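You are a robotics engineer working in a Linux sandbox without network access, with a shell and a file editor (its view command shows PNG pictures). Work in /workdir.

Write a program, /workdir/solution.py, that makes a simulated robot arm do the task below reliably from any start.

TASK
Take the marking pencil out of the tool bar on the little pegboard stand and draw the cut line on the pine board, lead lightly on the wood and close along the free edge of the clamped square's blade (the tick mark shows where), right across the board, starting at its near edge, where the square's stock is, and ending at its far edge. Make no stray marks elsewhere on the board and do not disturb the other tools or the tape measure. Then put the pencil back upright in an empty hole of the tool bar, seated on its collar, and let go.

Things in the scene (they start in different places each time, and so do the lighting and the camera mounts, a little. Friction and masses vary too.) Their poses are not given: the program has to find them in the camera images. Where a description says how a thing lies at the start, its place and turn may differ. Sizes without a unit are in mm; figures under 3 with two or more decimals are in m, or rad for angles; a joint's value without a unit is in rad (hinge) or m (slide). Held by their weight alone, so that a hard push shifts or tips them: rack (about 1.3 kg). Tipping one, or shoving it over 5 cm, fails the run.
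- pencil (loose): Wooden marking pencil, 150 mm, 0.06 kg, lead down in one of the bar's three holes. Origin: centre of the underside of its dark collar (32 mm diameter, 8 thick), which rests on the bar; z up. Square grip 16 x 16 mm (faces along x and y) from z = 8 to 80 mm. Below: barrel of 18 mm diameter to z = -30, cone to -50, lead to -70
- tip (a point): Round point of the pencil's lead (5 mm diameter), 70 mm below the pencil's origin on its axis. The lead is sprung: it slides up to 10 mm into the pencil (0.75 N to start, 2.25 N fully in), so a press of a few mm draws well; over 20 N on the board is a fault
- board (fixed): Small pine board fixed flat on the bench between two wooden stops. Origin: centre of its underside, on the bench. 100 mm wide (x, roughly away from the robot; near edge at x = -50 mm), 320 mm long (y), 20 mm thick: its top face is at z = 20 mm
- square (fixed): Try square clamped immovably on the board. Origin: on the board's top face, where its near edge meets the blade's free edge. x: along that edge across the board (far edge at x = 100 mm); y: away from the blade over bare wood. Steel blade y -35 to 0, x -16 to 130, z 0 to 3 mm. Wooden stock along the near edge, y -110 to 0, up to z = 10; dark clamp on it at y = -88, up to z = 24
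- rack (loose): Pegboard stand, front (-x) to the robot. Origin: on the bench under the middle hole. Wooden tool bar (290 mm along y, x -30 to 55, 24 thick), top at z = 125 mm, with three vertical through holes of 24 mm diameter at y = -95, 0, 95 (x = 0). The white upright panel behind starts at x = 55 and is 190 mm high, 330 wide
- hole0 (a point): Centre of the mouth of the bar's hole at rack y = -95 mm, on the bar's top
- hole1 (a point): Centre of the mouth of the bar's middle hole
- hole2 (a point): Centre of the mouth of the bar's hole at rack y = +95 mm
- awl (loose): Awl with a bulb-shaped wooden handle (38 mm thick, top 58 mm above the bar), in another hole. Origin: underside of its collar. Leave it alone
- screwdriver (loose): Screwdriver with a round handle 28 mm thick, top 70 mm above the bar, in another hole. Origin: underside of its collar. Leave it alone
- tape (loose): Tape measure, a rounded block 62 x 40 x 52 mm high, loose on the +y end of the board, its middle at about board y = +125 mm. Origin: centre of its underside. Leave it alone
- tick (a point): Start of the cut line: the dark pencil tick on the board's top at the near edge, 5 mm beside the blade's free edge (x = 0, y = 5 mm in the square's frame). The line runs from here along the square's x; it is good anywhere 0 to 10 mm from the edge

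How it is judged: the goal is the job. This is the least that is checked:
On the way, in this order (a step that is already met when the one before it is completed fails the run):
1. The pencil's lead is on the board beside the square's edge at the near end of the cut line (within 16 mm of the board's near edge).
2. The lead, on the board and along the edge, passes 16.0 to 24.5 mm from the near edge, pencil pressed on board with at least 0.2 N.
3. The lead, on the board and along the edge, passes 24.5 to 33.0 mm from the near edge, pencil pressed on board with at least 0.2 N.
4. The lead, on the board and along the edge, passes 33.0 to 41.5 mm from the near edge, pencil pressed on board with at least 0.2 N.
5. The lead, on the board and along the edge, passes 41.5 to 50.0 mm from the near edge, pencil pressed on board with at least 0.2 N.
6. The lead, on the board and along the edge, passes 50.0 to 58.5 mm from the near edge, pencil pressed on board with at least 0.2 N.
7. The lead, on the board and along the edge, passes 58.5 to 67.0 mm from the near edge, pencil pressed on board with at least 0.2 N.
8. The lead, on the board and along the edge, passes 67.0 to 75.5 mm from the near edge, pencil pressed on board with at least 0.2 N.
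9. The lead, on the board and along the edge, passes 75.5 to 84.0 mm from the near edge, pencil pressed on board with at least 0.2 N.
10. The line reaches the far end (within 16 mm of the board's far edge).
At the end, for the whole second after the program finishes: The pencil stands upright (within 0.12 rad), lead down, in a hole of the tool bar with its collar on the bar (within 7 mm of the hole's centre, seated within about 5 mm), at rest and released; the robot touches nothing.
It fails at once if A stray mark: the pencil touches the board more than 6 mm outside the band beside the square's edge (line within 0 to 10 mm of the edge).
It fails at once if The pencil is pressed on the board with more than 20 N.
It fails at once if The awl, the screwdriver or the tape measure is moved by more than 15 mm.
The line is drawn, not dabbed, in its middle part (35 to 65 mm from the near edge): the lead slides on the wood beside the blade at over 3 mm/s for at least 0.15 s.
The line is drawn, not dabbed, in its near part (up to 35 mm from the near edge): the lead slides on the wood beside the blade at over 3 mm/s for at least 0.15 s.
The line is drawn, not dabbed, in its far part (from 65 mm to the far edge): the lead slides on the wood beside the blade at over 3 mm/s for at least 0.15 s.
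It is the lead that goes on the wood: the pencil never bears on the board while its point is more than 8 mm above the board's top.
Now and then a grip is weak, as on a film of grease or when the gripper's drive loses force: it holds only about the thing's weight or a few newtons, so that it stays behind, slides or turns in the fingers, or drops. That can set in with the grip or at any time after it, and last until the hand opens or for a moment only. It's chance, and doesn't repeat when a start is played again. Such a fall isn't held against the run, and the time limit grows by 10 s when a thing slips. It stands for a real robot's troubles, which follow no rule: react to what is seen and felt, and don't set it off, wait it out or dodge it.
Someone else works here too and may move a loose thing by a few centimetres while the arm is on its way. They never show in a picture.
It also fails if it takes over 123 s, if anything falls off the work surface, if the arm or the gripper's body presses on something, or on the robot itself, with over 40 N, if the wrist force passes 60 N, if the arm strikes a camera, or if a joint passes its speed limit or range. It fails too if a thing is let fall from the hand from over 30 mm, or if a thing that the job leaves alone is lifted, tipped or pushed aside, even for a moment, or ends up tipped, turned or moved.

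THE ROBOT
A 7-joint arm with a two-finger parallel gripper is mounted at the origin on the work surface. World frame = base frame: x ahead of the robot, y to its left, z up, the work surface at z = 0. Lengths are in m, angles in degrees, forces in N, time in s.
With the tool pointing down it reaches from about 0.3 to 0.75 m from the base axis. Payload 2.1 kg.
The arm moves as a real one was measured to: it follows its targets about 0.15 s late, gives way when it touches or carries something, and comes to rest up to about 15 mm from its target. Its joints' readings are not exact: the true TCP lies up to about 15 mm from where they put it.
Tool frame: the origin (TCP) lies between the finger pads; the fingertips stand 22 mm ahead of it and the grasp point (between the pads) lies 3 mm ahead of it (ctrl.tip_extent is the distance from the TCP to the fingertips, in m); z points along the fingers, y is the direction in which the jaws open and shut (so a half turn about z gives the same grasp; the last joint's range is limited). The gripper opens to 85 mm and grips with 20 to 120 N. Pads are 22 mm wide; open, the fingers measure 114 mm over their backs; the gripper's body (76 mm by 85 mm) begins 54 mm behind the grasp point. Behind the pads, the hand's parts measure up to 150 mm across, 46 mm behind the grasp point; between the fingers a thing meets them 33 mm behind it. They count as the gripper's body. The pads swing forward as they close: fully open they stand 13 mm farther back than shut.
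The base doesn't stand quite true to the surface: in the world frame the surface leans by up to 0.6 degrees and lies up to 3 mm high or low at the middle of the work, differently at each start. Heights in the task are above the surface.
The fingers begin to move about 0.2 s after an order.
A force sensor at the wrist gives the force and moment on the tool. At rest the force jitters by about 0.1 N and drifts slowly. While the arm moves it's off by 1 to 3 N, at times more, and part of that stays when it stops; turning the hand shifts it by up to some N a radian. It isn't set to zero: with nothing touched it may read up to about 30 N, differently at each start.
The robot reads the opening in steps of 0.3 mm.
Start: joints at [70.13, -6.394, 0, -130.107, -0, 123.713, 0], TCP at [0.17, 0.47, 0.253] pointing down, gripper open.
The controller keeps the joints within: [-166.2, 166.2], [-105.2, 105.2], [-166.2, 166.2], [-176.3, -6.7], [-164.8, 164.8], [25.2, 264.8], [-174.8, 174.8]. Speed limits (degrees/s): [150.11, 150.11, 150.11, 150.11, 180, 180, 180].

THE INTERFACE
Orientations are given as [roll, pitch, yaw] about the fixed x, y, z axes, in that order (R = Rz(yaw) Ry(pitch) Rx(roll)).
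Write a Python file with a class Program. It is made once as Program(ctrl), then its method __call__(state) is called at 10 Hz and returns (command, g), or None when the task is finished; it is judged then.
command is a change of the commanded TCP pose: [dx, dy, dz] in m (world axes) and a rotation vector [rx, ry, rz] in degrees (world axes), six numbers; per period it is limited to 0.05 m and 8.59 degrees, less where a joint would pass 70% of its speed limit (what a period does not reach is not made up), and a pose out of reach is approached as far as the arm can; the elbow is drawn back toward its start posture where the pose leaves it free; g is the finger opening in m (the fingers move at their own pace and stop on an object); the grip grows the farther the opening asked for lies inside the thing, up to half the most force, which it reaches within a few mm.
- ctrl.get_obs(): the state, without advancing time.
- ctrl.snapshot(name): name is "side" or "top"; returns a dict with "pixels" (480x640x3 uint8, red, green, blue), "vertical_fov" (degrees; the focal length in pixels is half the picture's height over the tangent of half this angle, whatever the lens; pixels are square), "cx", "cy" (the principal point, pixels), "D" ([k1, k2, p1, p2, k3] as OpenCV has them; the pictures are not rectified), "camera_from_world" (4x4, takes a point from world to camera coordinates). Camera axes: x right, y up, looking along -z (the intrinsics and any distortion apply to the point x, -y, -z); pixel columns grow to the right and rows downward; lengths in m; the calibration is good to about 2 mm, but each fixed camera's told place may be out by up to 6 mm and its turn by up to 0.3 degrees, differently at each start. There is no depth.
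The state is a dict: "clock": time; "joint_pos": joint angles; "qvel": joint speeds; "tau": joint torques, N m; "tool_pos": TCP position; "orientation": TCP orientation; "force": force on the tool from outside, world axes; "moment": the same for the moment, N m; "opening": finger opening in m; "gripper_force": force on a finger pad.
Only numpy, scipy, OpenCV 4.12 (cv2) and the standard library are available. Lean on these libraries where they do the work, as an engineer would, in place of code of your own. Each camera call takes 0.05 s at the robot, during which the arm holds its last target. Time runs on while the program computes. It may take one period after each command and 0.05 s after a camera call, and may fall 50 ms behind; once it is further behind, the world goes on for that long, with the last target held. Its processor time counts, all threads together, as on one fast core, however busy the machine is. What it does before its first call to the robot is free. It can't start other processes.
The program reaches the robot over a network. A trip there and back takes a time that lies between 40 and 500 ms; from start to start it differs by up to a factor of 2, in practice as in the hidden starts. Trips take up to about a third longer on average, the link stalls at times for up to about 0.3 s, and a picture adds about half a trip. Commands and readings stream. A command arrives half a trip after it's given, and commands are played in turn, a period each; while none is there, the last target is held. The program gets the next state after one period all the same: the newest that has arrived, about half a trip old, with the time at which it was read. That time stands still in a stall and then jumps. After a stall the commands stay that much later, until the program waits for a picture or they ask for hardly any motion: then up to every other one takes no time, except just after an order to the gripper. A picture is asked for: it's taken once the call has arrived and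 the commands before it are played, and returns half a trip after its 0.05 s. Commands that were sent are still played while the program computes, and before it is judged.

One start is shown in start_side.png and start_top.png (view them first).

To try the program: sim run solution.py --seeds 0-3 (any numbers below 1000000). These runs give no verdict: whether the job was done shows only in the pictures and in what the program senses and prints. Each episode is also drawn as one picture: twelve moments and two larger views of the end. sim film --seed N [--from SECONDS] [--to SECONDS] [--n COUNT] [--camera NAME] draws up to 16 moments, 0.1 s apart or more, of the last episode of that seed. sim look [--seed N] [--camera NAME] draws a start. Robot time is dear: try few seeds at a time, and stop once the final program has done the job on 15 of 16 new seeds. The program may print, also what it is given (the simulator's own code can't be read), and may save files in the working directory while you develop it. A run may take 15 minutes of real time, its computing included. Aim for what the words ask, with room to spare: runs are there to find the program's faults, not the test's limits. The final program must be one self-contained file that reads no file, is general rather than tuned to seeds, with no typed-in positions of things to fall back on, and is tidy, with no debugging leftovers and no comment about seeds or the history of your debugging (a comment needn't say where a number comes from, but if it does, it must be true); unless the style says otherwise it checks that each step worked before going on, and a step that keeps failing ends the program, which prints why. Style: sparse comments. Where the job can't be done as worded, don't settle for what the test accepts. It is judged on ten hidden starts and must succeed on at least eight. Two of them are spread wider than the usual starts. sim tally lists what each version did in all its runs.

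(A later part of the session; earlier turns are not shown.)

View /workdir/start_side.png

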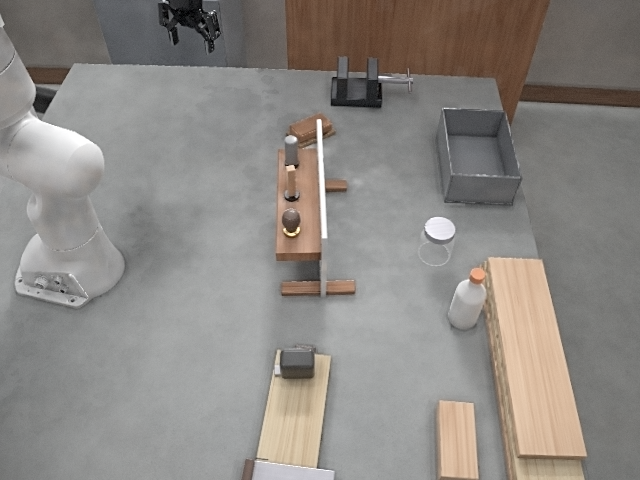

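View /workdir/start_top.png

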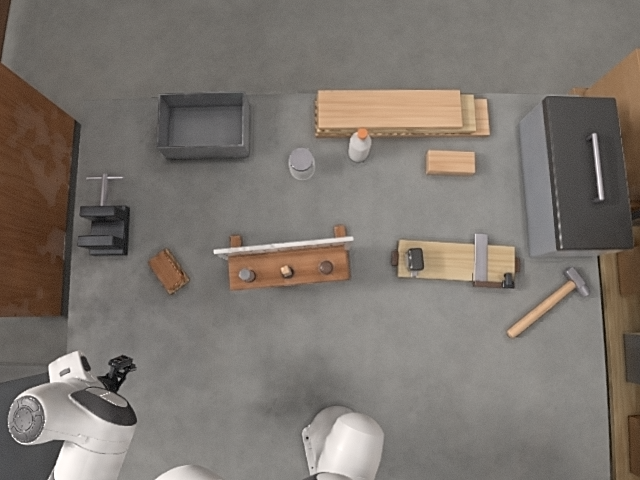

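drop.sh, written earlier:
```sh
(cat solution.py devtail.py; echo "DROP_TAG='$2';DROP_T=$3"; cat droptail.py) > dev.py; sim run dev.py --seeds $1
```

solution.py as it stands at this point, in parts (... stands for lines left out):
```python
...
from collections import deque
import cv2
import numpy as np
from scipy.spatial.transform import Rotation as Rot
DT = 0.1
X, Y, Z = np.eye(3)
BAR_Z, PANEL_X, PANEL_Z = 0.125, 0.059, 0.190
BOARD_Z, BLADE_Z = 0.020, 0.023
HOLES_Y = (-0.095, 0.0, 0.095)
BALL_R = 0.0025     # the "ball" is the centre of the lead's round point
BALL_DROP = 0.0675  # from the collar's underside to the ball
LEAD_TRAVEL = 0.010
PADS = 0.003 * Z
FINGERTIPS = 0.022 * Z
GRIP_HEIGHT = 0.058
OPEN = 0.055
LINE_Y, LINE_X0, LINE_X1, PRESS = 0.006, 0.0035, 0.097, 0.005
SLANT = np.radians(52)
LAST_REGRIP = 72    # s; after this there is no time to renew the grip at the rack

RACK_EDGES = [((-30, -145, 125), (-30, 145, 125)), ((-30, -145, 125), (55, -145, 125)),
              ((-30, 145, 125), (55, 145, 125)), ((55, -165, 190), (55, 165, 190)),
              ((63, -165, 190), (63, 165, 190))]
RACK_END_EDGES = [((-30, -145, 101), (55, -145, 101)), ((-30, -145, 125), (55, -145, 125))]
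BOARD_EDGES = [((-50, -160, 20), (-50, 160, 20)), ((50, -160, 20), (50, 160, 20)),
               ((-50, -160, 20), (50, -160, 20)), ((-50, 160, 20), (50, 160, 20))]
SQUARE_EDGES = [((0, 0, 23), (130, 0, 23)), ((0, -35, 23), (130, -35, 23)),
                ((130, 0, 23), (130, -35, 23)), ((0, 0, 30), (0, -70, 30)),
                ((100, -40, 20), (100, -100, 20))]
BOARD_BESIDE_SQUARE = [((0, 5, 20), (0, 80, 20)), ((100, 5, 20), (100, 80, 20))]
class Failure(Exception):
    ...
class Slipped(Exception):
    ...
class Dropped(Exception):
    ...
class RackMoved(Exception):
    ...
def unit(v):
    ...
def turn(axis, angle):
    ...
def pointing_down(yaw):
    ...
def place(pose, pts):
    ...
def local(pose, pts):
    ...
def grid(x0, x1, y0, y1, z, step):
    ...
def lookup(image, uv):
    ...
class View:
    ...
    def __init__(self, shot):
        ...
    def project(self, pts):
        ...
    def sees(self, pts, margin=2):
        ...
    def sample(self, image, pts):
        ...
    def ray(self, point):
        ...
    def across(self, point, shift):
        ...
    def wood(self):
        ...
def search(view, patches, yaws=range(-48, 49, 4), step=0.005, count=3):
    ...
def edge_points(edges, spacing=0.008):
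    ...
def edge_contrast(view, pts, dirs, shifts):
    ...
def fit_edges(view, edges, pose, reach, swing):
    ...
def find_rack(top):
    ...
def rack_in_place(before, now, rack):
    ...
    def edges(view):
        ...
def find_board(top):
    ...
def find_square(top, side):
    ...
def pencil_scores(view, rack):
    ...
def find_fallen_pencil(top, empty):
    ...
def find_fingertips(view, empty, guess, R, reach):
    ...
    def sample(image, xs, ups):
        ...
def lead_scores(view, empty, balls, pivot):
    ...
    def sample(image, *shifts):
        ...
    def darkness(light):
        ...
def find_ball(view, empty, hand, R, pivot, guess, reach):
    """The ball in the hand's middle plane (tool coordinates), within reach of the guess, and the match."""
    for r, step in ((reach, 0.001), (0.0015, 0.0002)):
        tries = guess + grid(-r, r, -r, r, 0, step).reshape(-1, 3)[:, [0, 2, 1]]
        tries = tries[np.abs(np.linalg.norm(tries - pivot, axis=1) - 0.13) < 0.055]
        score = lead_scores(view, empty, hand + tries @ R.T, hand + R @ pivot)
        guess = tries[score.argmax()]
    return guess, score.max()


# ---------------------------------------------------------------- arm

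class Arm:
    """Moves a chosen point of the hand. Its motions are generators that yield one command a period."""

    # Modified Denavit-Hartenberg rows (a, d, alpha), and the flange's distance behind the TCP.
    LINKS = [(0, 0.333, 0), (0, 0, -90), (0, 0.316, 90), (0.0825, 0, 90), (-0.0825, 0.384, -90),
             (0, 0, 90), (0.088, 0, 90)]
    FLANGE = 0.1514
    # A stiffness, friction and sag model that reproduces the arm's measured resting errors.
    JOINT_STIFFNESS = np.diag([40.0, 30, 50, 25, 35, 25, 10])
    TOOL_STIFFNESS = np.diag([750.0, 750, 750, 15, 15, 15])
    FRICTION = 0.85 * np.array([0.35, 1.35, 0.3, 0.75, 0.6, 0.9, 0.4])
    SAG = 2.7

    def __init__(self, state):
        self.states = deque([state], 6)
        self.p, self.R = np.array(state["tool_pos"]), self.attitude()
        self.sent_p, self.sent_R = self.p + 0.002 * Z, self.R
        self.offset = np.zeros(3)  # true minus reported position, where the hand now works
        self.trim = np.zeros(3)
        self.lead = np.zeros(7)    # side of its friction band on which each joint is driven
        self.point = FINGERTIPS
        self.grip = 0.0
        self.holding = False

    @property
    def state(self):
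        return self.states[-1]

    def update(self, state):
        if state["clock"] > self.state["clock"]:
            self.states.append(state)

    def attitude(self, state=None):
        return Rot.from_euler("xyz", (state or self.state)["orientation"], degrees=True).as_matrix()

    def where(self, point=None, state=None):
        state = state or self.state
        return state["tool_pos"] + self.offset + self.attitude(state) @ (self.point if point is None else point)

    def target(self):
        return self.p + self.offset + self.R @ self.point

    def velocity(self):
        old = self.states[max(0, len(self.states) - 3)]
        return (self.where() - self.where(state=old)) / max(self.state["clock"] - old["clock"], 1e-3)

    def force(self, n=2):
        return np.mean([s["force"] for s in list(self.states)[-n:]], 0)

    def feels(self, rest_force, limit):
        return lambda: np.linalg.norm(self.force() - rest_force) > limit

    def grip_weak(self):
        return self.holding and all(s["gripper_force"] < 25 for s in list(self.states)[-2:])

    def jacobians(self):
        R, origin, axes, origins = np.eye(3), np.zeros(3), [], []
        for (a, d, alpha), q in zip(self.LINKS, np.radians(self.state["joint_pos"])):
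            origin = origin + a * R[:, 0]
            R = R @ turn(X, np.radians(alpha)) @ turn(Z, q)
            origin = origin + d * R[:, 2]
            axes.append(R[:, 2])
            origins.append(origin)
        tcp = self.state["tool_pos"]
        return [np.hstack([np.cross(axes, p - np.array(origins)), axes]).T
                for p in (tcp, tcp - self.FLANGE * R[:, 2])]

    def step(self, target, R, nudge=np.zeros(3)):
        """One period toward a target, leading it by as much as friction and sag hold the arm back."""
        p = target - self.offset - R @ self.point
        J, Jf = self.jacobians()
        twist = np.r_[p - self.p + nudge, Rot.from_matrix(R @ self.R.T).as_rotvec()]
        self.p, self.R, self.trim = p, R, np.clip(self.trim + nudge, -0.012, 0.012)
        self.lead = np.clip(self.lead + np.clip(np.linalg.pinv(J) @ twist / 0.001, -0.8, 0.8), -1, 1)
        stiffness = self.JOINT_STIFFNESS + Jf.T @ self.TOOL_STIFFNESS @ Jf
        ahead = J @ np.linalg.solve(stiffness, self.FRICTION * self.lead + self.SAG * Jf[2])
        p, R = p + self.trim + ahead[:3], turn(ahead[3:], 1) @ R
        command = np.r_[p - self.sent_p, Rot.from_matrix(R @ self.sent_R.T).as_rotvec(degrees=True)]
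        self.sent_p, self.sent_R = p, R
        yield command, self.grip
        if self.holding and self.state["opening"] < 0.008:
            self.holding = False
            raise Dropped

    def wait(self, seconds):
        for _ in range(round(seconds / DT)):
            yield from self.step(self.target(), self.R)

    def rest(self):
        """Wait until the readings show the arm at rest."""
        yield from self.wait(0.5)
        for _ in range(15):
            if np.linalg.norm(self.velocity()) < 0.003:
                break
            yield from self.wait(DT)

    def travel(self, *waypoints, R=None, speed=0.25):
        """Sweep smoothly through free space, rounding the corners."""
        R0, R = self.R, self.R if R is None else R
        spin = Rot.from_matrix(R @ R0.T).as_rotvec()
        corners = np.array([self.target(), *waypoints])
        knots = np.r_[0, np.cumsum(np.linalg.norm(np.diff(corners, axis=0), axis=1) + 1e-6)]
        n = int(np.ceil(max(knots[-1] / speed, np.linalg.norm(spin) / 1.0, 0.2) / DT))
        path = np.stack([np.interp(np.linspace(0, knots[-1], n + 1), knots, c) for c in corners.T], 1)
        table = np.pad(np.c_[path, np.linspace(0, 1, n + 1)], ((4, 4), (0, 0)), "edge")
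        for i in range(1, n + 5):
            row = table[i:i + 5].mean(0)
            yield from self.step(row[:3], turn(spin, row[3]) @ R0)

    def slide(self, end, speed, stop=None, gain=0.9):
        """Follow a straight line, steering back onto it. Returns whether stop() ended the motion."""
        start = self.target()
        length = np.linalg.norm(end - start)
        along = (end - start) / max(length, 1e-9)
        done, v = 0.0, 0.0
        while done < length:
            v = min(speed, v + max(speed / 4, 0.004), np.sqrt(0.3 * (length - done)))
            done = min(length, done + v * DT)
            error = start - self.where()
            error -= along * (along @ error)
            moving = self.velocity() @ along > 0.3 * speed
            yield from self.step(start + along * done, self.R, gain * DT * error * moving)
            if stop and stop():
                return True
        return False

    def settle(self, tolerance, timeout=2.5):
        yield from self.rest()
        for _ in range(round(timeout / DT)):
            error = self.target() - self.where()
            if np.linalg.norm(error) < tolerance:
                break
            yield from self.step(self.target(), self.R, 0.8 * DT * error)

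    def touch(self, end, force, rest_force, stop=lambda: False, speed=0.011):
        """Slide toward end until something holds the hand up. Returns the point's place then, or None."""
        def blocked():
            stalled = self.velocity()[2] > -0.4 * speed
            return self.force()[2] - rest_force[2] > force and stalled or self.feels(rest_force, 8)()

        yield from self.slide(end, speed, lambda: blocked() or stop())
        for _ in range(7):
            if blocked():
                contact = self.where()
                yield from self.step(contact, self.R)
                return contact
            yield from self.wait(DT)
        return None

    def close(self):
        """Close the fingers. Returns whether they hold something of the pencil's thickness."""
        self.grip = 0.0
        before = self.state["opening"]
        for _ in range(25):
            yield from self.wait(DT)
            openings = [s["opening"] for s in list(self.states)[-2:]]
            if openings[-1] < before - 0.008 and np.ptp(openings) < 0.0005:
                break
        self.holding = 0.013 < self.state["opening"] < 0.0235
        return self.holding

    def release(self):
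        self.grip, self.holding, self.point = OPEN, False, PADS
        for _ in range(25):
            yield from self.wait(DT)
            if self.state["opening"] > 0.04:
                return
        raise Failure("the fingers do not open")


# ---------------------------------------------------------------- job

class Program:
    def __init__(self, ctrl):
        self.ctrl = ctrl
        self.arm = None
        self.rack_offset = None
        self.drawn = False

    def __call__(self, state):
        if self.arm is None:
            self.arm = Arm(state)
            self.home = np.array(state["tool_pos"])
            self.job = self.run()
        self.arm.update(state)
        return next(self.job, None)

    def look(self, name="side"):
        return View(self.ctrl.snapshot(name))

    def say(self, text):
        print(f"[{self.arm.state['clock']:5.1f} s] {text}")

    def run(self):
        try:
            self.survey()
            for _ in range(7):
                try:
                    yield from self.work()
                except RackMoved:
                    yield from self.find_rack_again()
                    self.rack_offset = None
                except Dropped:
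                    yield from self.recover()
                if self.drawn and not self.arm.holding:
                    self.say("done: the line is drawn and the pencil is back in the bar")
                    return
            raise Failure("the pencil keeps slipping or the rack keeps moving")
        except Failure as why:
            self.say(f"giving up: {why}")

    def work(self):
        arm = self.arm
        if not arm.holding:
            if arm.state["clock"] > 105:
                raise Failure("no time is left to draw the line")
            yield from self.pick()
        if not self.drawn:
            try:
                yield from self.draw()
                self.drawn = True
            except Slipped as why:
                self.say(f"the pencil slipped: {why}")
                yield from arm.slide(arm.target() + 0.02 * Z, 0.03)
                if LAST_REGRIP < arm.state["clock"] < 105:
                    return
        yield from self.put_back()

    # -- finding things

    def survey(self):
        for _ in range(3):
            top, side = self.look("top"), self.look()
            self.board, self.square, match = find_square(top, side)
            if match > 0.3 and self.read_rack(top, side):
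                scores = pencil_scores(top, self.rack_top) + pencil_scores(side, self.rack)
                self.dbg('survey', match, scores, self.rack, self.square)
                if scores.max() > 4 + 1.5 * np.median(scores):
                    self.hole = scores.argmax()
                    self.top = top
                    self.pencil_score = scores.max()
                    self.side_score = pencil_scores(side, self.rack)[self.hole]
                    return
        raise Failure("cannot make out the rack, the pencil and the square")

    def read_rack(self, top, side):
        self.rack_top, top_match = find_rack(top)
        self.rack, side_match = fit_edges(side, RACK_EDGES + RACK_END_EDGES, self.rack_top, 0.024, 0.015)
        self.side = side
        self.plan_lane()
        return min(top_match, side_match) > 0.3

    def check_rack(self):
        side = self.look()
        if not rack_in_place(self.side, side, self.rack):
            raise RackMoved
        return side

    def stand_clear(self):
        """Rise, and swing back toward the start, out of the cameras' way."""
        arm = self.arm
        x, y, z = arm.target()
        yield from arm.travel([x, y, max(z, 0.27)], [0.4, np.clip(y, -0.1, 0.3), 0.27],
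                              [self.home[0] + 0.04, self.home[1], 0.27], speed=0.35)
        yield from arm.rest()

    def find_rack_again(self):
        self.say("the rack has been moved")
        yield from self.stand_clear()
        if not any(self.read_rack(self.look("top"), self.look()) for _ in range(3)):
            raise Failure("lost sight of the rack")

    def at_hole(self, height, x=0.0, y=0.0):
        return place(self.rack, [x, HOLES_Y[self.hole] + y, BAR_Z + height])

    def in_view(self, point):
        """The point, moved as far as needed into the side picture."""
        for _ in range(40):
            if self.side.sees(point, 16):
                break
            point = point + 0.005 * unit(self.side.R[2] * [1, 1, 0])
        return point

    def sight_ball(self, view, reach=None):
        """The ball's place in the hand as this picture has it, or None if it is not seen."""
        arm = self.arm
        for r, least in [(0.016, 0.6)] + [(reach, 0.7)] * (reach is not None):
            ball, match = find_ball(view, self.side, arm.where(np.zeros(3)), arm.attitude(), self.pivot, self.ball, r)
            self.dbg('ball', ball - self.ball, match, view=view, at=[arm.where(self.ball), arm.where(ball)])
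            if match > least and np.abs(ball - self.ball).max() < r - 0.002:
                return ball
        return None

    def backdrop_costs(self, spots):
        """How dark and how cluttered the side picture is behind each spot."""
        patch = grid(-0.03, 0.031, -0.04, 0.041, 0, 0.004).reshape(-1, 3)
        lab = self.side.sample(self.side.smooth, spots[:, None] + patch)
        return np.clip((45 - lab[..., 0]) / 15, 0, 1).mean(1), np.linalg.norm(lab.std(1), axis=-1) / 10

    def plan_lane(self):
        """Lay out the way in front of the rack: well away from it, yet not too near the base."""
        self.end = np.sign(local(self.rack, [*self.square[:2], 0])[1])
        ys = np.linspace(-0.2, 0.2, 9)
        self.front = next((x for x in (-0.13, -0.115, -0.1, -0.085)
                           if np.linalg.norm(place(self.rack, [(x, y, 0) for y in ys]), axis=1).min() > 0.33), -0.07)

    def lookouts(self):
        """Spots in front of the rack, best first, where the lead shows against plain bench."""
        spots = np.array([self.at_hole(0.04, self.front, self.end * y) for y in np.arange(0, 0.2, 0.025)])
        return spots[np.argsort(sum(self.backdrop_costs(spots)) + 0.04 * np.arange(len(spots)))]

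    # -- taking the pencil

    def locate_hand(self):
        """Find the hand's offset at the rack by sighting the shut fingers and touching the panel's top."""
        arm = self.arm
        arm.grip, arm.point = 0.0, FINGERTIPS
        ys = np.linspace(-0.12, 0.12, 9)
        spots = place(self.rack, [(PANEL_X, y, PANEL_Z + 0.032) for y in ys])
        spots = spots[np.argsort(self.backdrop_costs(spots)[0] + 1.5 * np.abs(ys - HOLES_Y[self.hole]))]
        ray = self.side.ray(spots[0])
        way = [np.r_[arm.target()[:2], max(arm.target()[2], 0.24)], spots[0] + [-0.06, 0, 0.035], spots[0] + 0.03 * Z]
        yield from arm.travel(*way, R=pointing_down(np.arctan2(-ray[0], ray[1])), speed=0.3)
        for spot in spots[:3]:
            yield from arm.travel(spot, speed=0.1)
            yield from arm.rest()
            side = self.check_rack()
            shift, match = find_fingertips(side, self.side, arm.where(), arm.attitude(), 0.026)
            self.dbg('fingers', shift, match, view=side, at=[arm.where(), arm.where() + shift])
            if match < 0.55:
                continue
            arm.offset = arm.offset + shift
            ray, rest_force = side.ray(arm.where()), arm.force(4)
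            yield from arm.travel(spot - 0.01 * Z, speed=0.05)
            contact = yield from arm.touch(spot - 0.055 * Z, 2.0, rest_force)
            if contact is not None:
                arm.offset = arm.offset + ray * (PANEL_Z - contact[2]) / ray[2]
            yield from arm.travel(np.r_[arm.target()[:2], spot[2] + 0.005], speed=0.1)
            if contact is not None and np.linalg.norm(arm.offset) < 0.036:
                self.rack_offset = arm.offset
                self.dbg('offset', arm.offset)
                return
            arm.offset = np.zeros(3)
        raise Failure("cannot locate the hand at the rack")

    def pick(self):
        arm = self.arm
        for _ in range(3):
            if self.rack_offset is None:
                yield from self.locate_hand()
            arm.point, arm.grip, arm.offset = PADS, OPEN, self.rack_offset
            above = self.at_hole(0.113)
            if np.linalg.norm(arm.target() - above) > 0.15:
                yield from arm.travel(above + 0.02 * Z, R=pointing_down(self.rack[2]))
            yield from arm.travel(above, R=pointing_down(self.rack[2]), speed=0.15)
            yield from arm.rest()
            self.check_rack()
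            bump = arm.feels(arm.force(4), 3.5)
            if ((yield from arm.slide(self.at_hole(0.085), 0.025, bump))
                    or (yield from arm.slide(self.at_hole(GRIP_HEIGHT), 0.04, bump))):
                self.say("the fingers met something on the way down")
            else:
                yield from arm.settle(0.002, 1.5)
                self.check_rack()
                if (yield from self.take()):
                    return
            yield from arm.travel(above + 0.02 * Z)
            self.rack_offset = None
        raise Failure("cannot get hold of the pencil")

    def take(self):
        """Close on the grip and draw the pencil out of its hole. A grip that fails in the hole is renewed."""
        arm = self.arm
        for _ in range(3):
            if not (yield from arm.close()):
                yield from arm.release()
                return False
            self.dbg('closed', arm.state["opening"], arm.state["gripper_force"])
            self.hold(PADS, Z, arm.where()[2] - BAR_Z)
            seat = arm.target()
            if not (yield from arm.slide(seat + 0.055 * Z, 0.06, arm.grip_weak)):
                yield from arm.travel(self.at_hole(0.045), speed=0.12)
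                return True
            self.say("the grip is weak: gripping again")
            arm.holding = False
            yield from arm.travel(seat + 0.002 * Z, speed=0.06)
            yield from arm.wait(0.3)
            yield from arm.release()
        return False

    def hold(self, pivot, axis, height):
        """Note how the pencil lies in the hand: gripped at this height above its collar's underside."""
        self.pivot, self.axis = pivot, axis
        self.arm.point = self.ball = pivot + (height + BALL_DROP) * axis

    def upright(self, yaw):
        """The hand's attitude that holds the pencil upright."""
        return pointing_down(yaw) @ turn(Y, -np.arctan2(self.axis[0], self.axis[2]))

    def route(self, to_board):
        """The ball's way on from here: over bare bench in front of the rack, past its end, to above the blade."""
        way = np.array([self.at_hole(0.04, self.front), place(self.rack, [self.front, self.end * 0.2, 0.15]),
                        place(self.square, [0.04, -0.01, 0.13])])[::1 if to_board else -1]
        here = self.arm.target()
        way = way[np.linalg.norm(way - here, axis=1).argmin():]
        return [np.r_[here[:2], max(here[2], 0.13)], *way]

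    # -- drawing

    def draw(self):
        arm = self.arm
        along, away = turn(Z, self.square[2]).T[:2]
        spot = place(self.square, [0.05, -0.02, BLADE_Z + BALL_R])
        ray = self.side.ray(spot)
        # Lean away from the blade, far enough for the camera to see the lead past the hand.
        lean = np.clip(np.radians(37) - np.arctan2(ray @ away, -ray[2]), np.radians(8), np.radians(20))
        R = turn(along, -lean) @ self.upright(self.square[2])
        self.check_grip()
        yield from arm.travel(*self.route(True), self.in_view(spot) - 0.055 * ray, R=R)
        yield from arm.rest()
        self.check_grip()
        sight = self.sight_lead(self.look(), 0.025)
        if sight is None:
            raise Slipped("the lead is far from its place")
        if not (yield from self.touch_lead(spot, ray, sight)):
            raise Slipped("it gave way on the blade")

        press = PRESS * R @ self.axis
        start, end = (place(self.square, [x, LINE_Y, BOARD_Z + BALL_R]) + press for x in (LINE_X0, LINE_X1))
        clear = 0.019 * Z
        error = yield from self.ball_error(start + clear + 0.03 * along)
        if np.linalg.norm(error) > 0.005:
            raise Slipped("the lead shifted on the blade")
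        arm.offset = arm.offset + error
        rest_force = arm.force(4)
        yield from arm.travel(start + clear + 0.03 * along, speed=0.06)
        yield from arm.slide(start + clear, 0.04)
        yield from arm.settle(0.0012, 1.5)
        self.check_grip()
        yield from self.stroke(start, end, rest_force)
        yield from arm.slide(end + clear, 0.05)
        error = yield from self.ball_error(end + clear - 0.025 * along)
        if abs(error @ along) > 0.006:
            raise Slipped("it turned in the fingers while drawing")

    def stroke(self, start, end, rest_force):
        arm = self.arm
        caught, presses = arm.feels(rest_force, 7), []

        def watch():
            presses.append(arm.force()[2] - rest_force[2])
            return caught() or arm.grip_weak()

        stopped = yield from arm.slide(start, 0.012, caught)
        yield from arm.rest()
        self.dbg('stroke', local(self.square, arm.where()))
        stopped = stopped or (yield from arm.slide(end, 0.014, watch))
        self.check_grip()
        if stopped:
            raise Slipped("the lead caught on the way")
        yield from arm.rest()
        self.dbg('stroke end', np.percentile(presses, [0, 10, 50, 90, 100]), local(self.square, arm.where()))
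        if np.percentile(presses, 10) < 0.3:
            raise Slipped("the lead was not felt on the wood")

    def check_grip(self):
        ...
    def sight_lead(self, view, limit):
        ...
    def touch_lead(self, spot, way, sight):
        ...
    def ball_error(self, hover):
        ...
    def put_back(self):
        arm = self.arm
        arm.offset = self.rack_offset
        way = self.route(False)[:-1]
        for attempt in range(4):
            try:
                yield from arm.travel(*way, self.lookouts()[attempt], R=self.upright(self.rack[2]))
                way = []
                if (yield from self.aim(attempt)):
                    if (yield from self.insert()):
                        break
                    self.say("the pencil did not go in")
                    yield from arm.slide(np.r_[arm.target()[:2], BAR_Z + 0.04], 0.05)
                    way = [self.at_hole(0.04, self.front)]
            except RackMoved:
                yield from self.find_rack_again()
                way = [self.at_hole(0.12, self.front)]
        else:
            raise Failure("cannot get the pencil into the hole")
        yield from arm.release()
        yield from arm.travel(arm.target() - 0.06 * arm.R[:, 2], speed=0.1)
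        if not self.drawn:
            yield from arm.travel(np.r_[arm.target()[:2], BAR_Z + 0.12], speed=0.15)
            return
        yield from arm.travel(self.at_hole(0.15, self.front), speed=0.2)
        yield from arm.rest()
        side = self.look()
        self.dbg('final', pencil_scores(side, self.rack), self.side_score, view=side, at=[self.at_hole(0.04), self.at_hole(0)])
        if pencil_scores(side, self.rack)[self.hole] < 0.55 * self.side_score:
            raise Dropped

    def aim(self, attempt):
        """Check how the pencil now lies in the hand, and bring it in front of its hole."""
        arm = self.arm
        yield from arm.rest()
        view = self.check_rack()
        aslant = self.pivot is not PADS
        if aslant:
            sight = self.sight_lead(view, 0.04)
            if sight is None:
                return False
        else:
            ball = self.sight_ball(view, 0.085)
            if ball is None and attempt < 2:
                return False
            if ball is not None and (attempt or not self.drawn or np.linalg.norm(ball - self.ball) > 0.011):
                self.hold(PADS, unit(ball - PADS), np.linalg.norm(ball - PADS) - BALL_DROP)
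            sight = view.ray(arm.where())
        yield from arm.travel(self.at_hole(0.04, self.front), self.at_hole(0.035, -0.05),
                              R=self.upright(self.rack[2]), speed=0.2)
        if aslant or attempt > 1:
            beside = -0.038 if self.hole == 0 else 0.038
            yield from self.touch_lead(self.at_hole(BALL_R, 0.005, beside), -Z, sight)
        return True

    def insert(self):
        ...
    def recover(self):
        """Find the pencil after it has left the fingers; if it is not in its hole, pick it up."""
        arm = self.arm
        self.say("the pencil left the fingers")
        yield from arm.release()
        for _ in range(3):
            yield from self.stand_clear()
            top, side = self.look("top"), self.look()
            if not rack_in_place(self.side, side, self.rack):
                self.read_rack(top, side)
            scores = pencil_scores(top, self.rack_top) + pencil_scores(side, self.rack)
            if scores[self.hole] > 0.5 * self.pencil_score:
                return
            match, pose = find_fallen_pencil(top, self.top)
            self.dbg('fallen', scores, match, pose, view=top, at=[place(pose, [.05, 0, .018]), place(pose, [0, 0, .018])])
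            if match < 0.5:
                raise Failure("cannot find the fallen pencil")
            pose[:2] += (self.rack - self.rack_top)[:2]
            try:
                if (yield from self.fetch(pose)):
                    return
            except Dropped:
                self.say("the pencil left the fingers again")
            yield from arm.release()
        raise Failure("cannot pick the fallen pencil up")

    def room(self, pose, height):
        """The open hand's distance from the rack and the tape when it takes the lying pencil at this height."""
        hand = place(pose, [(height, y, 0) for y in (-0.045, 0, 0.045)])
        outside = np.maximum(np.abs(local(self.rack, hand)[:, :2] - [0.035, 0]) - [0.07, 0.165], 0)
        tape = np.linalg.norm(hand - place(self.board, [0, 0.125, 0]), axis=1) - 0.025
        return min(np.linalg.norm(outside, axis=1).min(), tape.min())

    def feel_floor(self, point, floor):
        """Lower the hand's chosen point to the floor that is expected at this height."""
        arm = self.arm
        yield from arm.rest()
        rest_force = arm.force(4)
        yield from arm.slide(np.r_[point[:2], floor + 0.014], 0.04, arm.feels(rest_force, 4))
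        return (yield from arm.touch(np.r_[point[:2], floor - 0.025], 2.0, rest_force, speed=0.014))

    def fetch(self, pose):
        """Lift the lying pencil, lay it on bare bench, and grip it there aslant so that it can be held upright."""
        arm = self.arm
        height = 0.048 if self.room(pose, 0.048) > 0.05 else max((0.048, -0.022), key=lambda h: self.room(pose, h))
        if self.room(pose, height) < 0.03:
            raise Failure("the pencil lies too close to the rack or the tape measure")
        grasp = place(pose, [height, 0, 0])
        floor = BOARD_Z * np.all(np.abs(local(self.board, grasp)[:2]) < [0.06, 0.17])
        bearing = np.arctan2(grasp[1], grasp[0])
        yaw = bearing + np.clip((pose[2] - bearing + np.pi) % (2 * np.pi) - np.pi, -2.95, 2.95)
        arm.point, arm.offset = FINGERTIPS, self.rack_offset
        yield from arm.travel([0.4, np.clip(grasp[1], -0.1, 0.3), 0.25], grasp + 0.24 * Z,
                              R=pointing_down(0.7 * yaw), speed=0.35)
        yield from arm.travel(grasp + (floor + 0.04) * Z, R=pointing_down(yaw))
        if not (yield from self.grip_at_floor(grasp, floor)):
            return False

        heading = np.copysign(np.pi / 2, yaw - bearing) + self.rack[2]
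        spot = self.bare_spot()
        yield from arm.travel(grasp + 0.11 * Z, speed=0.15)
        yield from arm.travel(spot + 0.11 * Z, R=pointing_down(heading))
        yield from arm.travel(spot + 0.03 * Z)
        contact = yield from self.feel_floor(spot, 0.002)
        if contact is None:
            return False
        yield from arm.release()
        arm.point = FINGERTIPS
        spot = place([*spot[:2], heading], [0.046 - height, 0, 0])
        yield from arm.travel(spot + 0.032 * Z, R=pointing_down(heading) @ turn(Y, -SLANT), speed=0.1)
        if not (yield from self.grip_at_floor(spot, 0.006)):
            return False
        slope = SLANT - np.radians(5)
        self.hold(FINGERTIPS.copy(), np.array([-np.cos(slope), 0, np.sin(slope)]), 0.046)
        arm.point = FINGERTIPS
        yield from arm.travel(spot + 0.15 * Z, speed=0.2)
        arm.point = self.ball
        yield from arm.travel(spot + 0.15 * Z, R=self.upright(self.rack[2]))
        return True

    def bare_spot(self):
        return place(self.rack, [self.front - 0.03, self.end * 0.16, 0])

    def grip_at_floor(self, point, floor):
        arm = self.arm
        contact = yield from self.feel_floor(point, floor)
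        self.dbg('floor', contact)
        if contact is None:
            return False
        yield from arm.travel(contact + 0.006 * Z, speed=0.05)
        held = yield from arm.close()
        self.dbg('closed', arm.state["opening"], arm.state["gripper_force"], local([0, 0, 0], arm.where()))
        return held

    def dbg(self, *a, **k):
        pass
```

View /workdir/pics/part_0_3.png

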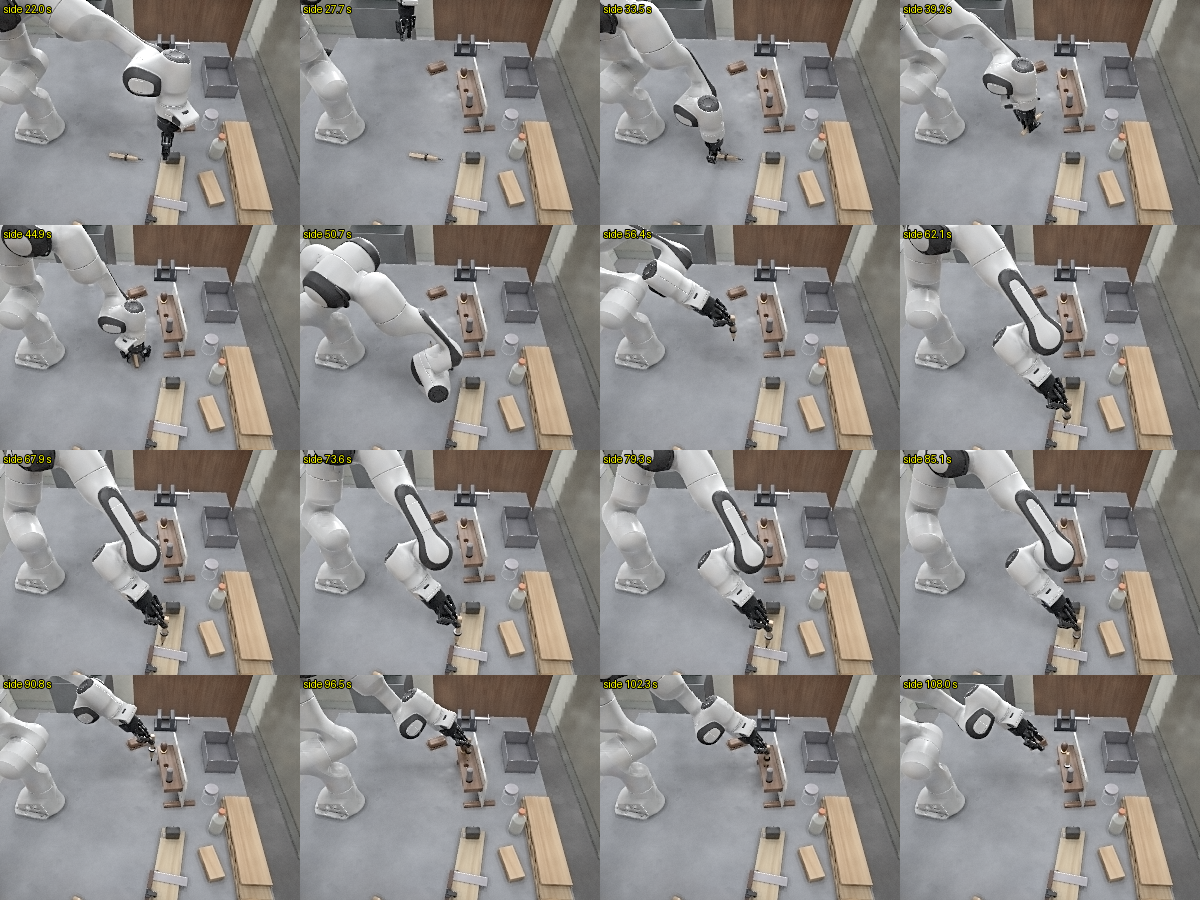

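```bash
cd /workdir; python3 - <<'E'
s=open('solution.py').read()
def rep(a,b,n=1):
    global s
    assert s.count(a)>=1,a
    s=s.replace(a,b)
def between(a,b,new):
    global s
    i=s.index(a); j=s.index(b,i); s=s[:i]+new+s[j:]
between("SLANT = ","RACK_EDGES =",'''SLANT = np.radians(54)       # the hand's tilt when it takes the pencil off the bench
REST_SLOPE = np.radians(5)   # of a pencil lying on its collar and butt
LAST_REGRIP, LAST_START = 62, 90  # s; latest times to go for a fresh grip and to begin drawing

''')
between("    def rest(self):","    def travel(",'''    def rest(self):
        """Wait until the arm is at rest, making up for motion that the controller cut short."""
        for _ in range(3):
            yield from self.wait(0.5)
            for _ in range(15):
                if np.linalg.norm(self.velocity()) < 0.003:
                    break
                yield from self.wait(DT)
            miss = self.p - self.state["tool_pos"]
            twist = Rot.from_matrix(self.R @ self.attitude().T).as_rotvec()
            if np.linalg.norm(miss) < 0.018 and np.linalg.norm(twist) < 0.07:
                return
            for _ in range(5):
                self.sent_p, self.sent_R = self.sent_p - miss / 5, turn(twist, -0.2) @ self.sent_R
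                yield from self.wait(DT)

''')
between("    def work(self):","    # -- finding things",'''    def work(self):
        arm = self.arm
        if not arm.holding:
            self.check_time()
            yield from self.pick()
        if not self.drawn:
            try:
                yield from self.draw()
            except Slipped as why:
                self.drawn = False
                self.say(f"the pencil slipped: {why}")
                yield from arm.slide(arm.target() + 0.02 * Z, 0.03)
                if LAST_REGRIP < arm.state["clock"] < LAST_START and not arm.grip_weak():
                    return
        yield from self.put_back()
        if self.drawn or not (yield from self.regrip()):
            yield from self.withdraw()

    def check_time(self):
        if self.arm.state["clock"] > LAST_START:
            raise Failure("no time is left to draw the line")

''')
rep('''        if not arm.holding:
            self.check_time()
''','''        if not arm.holding:
            if arm.state["clock"] > LAST_START:
                raise Failure("no time is left to draw the line")
''')
between("    def check_time(","    # -- finding things","")
rep('''                    self.top = top
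''','')
rep('''        self.side = side
''','''        self.top, self.side = top, side
''')
rep('''            top, side = self.look("top"), self.look()
            if not rack_in_place(self.side, side, self.rack):
                self.read_rack(top, side)
''','''            empty, top, side = self.top, self.look("top"), self.look()
            if not rack_in_place(self.side, side, self.rack):
                self.read_rack(top, side)
                self.top = empty
''')
rep('''        yield from arm.travel([x, y, max(z, 0.27)], [0.4, np.clip(y, -0.1, 0.3), 0.27],
                              [self.home[0] + 0.04, self.home[1], 0.27], speed=0.35)
''','''        yield from arm.travel([x, y, max(z, 0.27)])
        yield from arm.travel([0.42, np.clip(y, -0.1, 0.3), 0.27], [self.home[0] + 0.04, self.home[1], 0.27],
                              R=pointing_down(0), speed=0.35)
''')
rep('''        spots = np.array([self.at_hole(0.04, self.front, self.end * y)''','''        x = -0.06 if self.aslant else self.front
        spots = np.array([self.at_hole(0.04, x, self.end * y)''')
rep('''self.hold(PADS, Z, arm.where()[2] - BAR_Z)''','''self.hold(Z, arm.where()[2] - BAR_Z)''')
rep("self.hold(PADS, unit(","self.hold(unit(")
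between("    def hold(","    def upright(",'''    def regrip(self):
        """Take the pencil again just after setting it down, if the hand is well placed for that."""
        arm = self.arm
        if self.axis[2] < 0.98 or arm.state["clock"] > LAST_START:
            return False
        yield from arm.travel(self.at_hole(GRIP_HEIGHT), R=pointing_down(self.rack[2]), speed=0.05)
        yield from arm.settle(0.003, 1.0)
        return (yield from self.take())

    def hold(self, axis, height, aslant=False):
        """Note how the pencil lies in the hand: its direction, and the grip's height above the collar's underside."""
        self.axis, self.aslant = axis, aslant
        self.pivot = FINGERTIPS if aslant else PADS
        self.arm.point = self.ball = self.pivot + (height + BALL_DROP) * axis

''')
rep('''    # -- drawing
''','''    def carry(self, way, goal, R):
        """Carry the pencil along a way. A hand aslant would fold the arm too far, so it stays upright until the end."""
        arm = self.arm
        if self.aslant and way:
            yield from arm.travel(way[0], R=pointing_down(self.rack[2]))
            yield from arm.travel(*way[1:], goal + 0.03 * Z)
            way = []
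        yield from arm.travel(*way, goal, R=R)

    # -- drawing
''')
rep("yield from arm.travel(*self.route(True), self.in_view(spot) - 0.055 * ray, R=R)","yield from self.carry(self.route(True), self.in_view(spot) - 0.055 * ray, R)")
rep("if np.linalg.norm(error) > 0.005:","if abs(error @ along) > 0.006 or abs(error @ away) > 0.0037:")
rep('''        yield from arm.slide(end + clear, 0.05)
''','''        self.drawn = True
        yield from arm.slide(end + clear, 0.05)
''')
rep("yield from arm.travel(*way, self.lookouts()[attempt], R=self.upright(self.rack[2]))","yield from self.carry(way, self.lookouts()[attempt], self.upright(self.rack[2]))")
rep("way = [self.at_hole(0.04, self.front)]","way = [self.at_hole(0.04, -0.07)]")
between('''        yield from arm.travel(arm.target() - 0.06 * arm.R[:, 2], speed=0.1)''',"        side = self.look()\n        self.dbg('final'",'''
    def withdraw(self):
        """Leave the pencil and check that it stands in its hole."""
        arm = self.arm
        yield from arm.travel(arm.target() - 0.06 * arm.R[:, 2], speed=0.12)
        yield from arm.travel(np.r_[arm.target()[:2], BAR_Z + 0.13], self.at_hole(0.15, -0.08),
                              R=pointing_down(self.rack[2]))
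        yield from arm.rest()
''')
rep('''        aslant = self.pivot is not PADS
        if aslant:''','''        if self.aslant:''')
rep("if aslant or attempt > 1","if self.aslant or attempt > 1")
rep('''        yield from arm.travel(self.at_hole(0.04, self.front), self.at_hole(0.035, -0.05),
                              R=self.upright(self.rack[2]), speed=0.2)''','''        lane = local(self.rack, arm.target())[0]
        yield from arm.travel(self.at_hole(0.04, lane), self.at_hole(0.035, -0.05), R=self.upright(self.rack[2]), speed=0.2)''')
between("    def room(","    def dbg(",'''    def room(self, pose, height):
        """The open hand's distance from the rack and the tape when it takes the lying pencil at this height."""
        hand = place(pose, [(height, y, 0) for y in (-0.045, 0, 0.045)])
        x, y, _ = local(self.rack, hand).T
        rack = np.hypot(np.maximum(-0.035 - x, 0), np.maximum(np.abs(y) - 0.165, 0))
        tape = np.linalg.norm(hand - place(self.board, [0, 0.125, 0]), axis=1) - 0.025
        return min(rack.min(), tape.min())

    def bare_spot(self):
        """A clear stretch of bench in front of the rack, at a comfortable reach."""
        spots = grid(-0.24, -0.15, -0.4, 0.4, 0, 0.02).reshape(-1, 3)
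        patch = grid(-0.07, 0.071, -0.15, 0.151, 0, 0.01).reshape(-1, 3)
        clutter = self.top.sample(self.top.wood(), place(self.rack, spots[:, None] + patch)).mean(1)
        spots = place(self.rack, spots)
        return spots[np.argmin(2 * clutter + np.abs(np.linalg.norm(spots, axis=1) - 0.41) + 0.1 * np.abs(spots[:, 1]))]

    def fetch(self, pose):
        """Lift the lying pencil, lay it on bare bench, and grip it there aslant so that it can be held upright."""
        arm = self.arm
        on_grip, on_barrel = 0.047, -0.022
        height = max((on_grip, on_barrel), key=lambda h: min(self.room(pose, h), 0.05))
        if self.room(pose, height) < 0.03:
            raise Failure("the pencil lies too close to the rack or the tape measure")
        grasp = place(pose, [height, 0, 0])
        floor = BOARD_Z * np.all(np.abs(local(self.board, grasp)[:2]) < [0.06, 0.17])
        bearing = np.arctan2(grasp[1], grasp[0])
        wrist = np.clip((pose[2] - bearing + np.pi) % (2 * np.pi) - np.pi, -2.9, 2.9)
        arm.point, arm.offset = FINGERTIPS, self.rack_offset
        yield from arm.travel([0.4, np.clip(grasp[1], -0.1, 0.3), 0.25], grasp + 0.24 * Z,
                              R=pointing_down(0.7 * (bearing + wrist)), speed=0.35)
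        yield from arm.travel(grasp + (floor + 0.045) * Z, R=pointing_down(bearing + wrist))
        if not (yield from self.grip_at_floor(floor)):
            return False

        spot, heading = self.bare_spot(), self.rack[2] + np.copysign(np.pi / 2, wrist)
        aside = place(self.rack, np.minimum(local(self.rack, grasp), [-0.14, np.inf, 0]))
        yield from arm.travel(grasp + 0.1 * Z, aside + 0.1 * Z, speed=0.2)
        yield from arm.travel(spot + 0.1 * Z, spot + 0.035 * Z, R=pointing_down(heading))
        if (yield from self.feel_floor(0.0)) is None:
            return False
        yield from arm.release()
        arm.point = FINGERTIPS
        spot = place([*spot[:2], heading], [on_grip - height, 0, 0])
        yield from arm.travel(np.r_[arm.target()[:2], 0.025], spot + 0.035 * Z,
                              R=pointing_down(heading) @ turn(Y, -SLANT), speed=0.1)
        if not (yield from self.grip_at_floor(0.006)):
            return False
        yield from arm.travel(spot + 0.12 * Z, speed=0.2)
        yield from arm.travel(spot + 0.24 * Z, R=pointing_down(self.rack[2]))
        self.hold(turn(Y, SLANT - REST_SLOPE) @ -X, on_grip, aslant=True)
        return True

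    def feel_floor(self, floor):
        """Lower the fingertips until they meet a floor expected at this height. Returns their place, or None."""
        arm = self.arm
        yield from arm.rest()
        xy, rest_force = arm.target()[:2], arm.force(4)
        yield from arm.slide(np.r_[xy, floor + 0.012], 0.04, arm.feels(rest_force, 4))
        return (yield from arm.touch(np.r_[xy, floor - 0.03], 2.0, rest_force, speed=0.014))

    def grip_at_floor(self, floor):
        contact = yield from self.feel_floor(floor)
        self.dbg('floor', contact)
        if contact is None:
            return False
        yield from self.arm.travel(contact + 0.006 * Z, speed=0.05)  # the pads swing forward as they close
        return (yield from self.arm.close())

''')
open('solution.py','w').write(s)
E
sh drop.sh 15 "stroke end" 4.3; sh drop.sh 16 closed 2.6;  sh drop.sh 17 touch 1.5
```

```text
seed 15: ran (101.89 s, 1.93 s of it while the program computed)
  peaks (forces smoothed over 0.04 s; joint_speed as a share of its limit): {'wrist_N': 15.83, 'joint_speed': 0.48}
  printed:
         0.0 survey 0.495 [20.   0.1  3.4] [ 480.4  196.9 -468. ] [ 387.2 -224.7  -72.1]
         5.4 fingers [-2.1  3.1  3.2] 0.815
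        10.0 offset [-2.3  7.  -0.7]
        16.4 closed 0.017 58.430
        22.1 ball [ 1.3  0.  -4.9] 2.993
        27.2 touch 0.001 [1.1 2.1 2.4]
        29.5 ball [-1.9  0.   0.7] 2.428
        29.5 ball error [-1.8 -0.5  0. ]
        36.0 stroke [ 4.7  5.7 17.7]
        43.5 stroke end [1.4 1.5 1.6 1.8 1.9] [98.6  4.9 17.3]
        45.5 ball [ 0.5  0.  -0.9] 2.357
        45.5 ball error [0.4 0.6 0. ]
    [ 48.7 s] the pencil left the fingers
        52.9 fallen [6.  0.1 3.6] 1.279 [0.3 0.2 1.7]
        61.5 floor [319.9 202.1  -4. ]
        73.2 floor [328.2 251.7   7.2]
        81.9 ball [-12.7   0.   -2.1] 1.015
        88.1 touch 0.003 [-8.2 -4.6  2.7]
        95.9 seat [1.1 1.1 1.4] [-3.7 -0.4  4.5]
       100.0 final [6.4 0.1 2.1] 7.288
    [100.0 s] done: the line is drawn and the pencil is back in the bar
    ID 82168f
seed 15 drawn, picture: /workdir/pics/film_30_15.png
1 run
seed 16: stopped at 33.59 s: the force at the wrist passed 60 N (33.59 s, 1.83 s of it while the program computed)
  peaks (forces smoothed over 0.04 s; joint_speed as a share of its limit): {'wrist_N': 61.05, 'joint_speed': 0.66}
  printed:
         0.0 survey 0.488 [21.3  2.3  3.7] [442.8 257.6 192.8] [ 554.  -222.   156.2]
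         5.2 fingers [-6.   1.   1.3] 1.093
         9.2 offset [-6.2  9.2 -5.6]
        15.5 closed 0.015 58.469
    [ 19.1 s] the pencil left the fingers
        23.6 fallen [6.1 2.2 3.9] 1.355 [0.2 0.2 2.8]
seed 16 drawn, picture: /workdir/pics/film_31_16.png
1 run
seed 17: ran (107.12 s, 1.07 s of it while the program computed)
  peaks (forces smoothed over 0.04 s; joint_speed as a share of its limit): {'wrist_N': 11.36, 'joint_speed': 0.31}
  printed:
         0.0 survey 0.463 [ 0.1  2.4 18.7] [565.8 153.8 -25.8] [ 422.5 -350.1   48.8]
         5.9 fingers [-9.9  2.7  1.9] 1.105
        10.3 offset [-8.5 15.1 -7.6]
        16.9 closed 0.015 61.464
    [ 17.2 s] the grip is weak: gripping again
        19.9 closed 0.015 58.704
        27.4 ball [10.3  0.   7.9] 1.705
        33.5 touch 0.007 [10.8 -6.2  5.1]
        36.2 ball [-3.9  0.  15.1] 1.475
    [ 36.2 s] the pencil slipped: the lead is not where it should be
        42.3 ball [ 0.1  0.  12.5] 1.363
        51.5 seat [1.5 0.5 1.8] [-0.2  0.3  2.9]
        55.0 closed 0.015 59.609
        62.3 ball [10.3  0.   6.1] 2.133
        68.2 touch 0.006 [10.8 -5.   4.7]
        70.5 ball [-2.7  0.   1.9] 2.058
        70.5 ball error [-2.6 -1.3 -0. ]
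        77.4 stroke [ 3.7  3.3 18.7]
        85.0 stroke end [1.5 1.7 1.9 2.1 2.2] [98.6  4.4 17.4]
        87.1 ball [-0.1  0.  -1.1] 1.814
        87.1 ball error [-0.1  0.7  0. ]
        91.4 ball [ 1.5  0.  -5.5] 2.206
       101.6 seat [ 0.6 -0.2 -0.1] [-0.4 -0.   3.2]
       105.1 final [0.4 0.4 6.6] 6.790
    [105.1 s] done: the line is drawn and the pencil is back in the bar
    ID 7e3482
seed 17 drawn, picture: /workdir/pics/film_32_17.png
1 run
```

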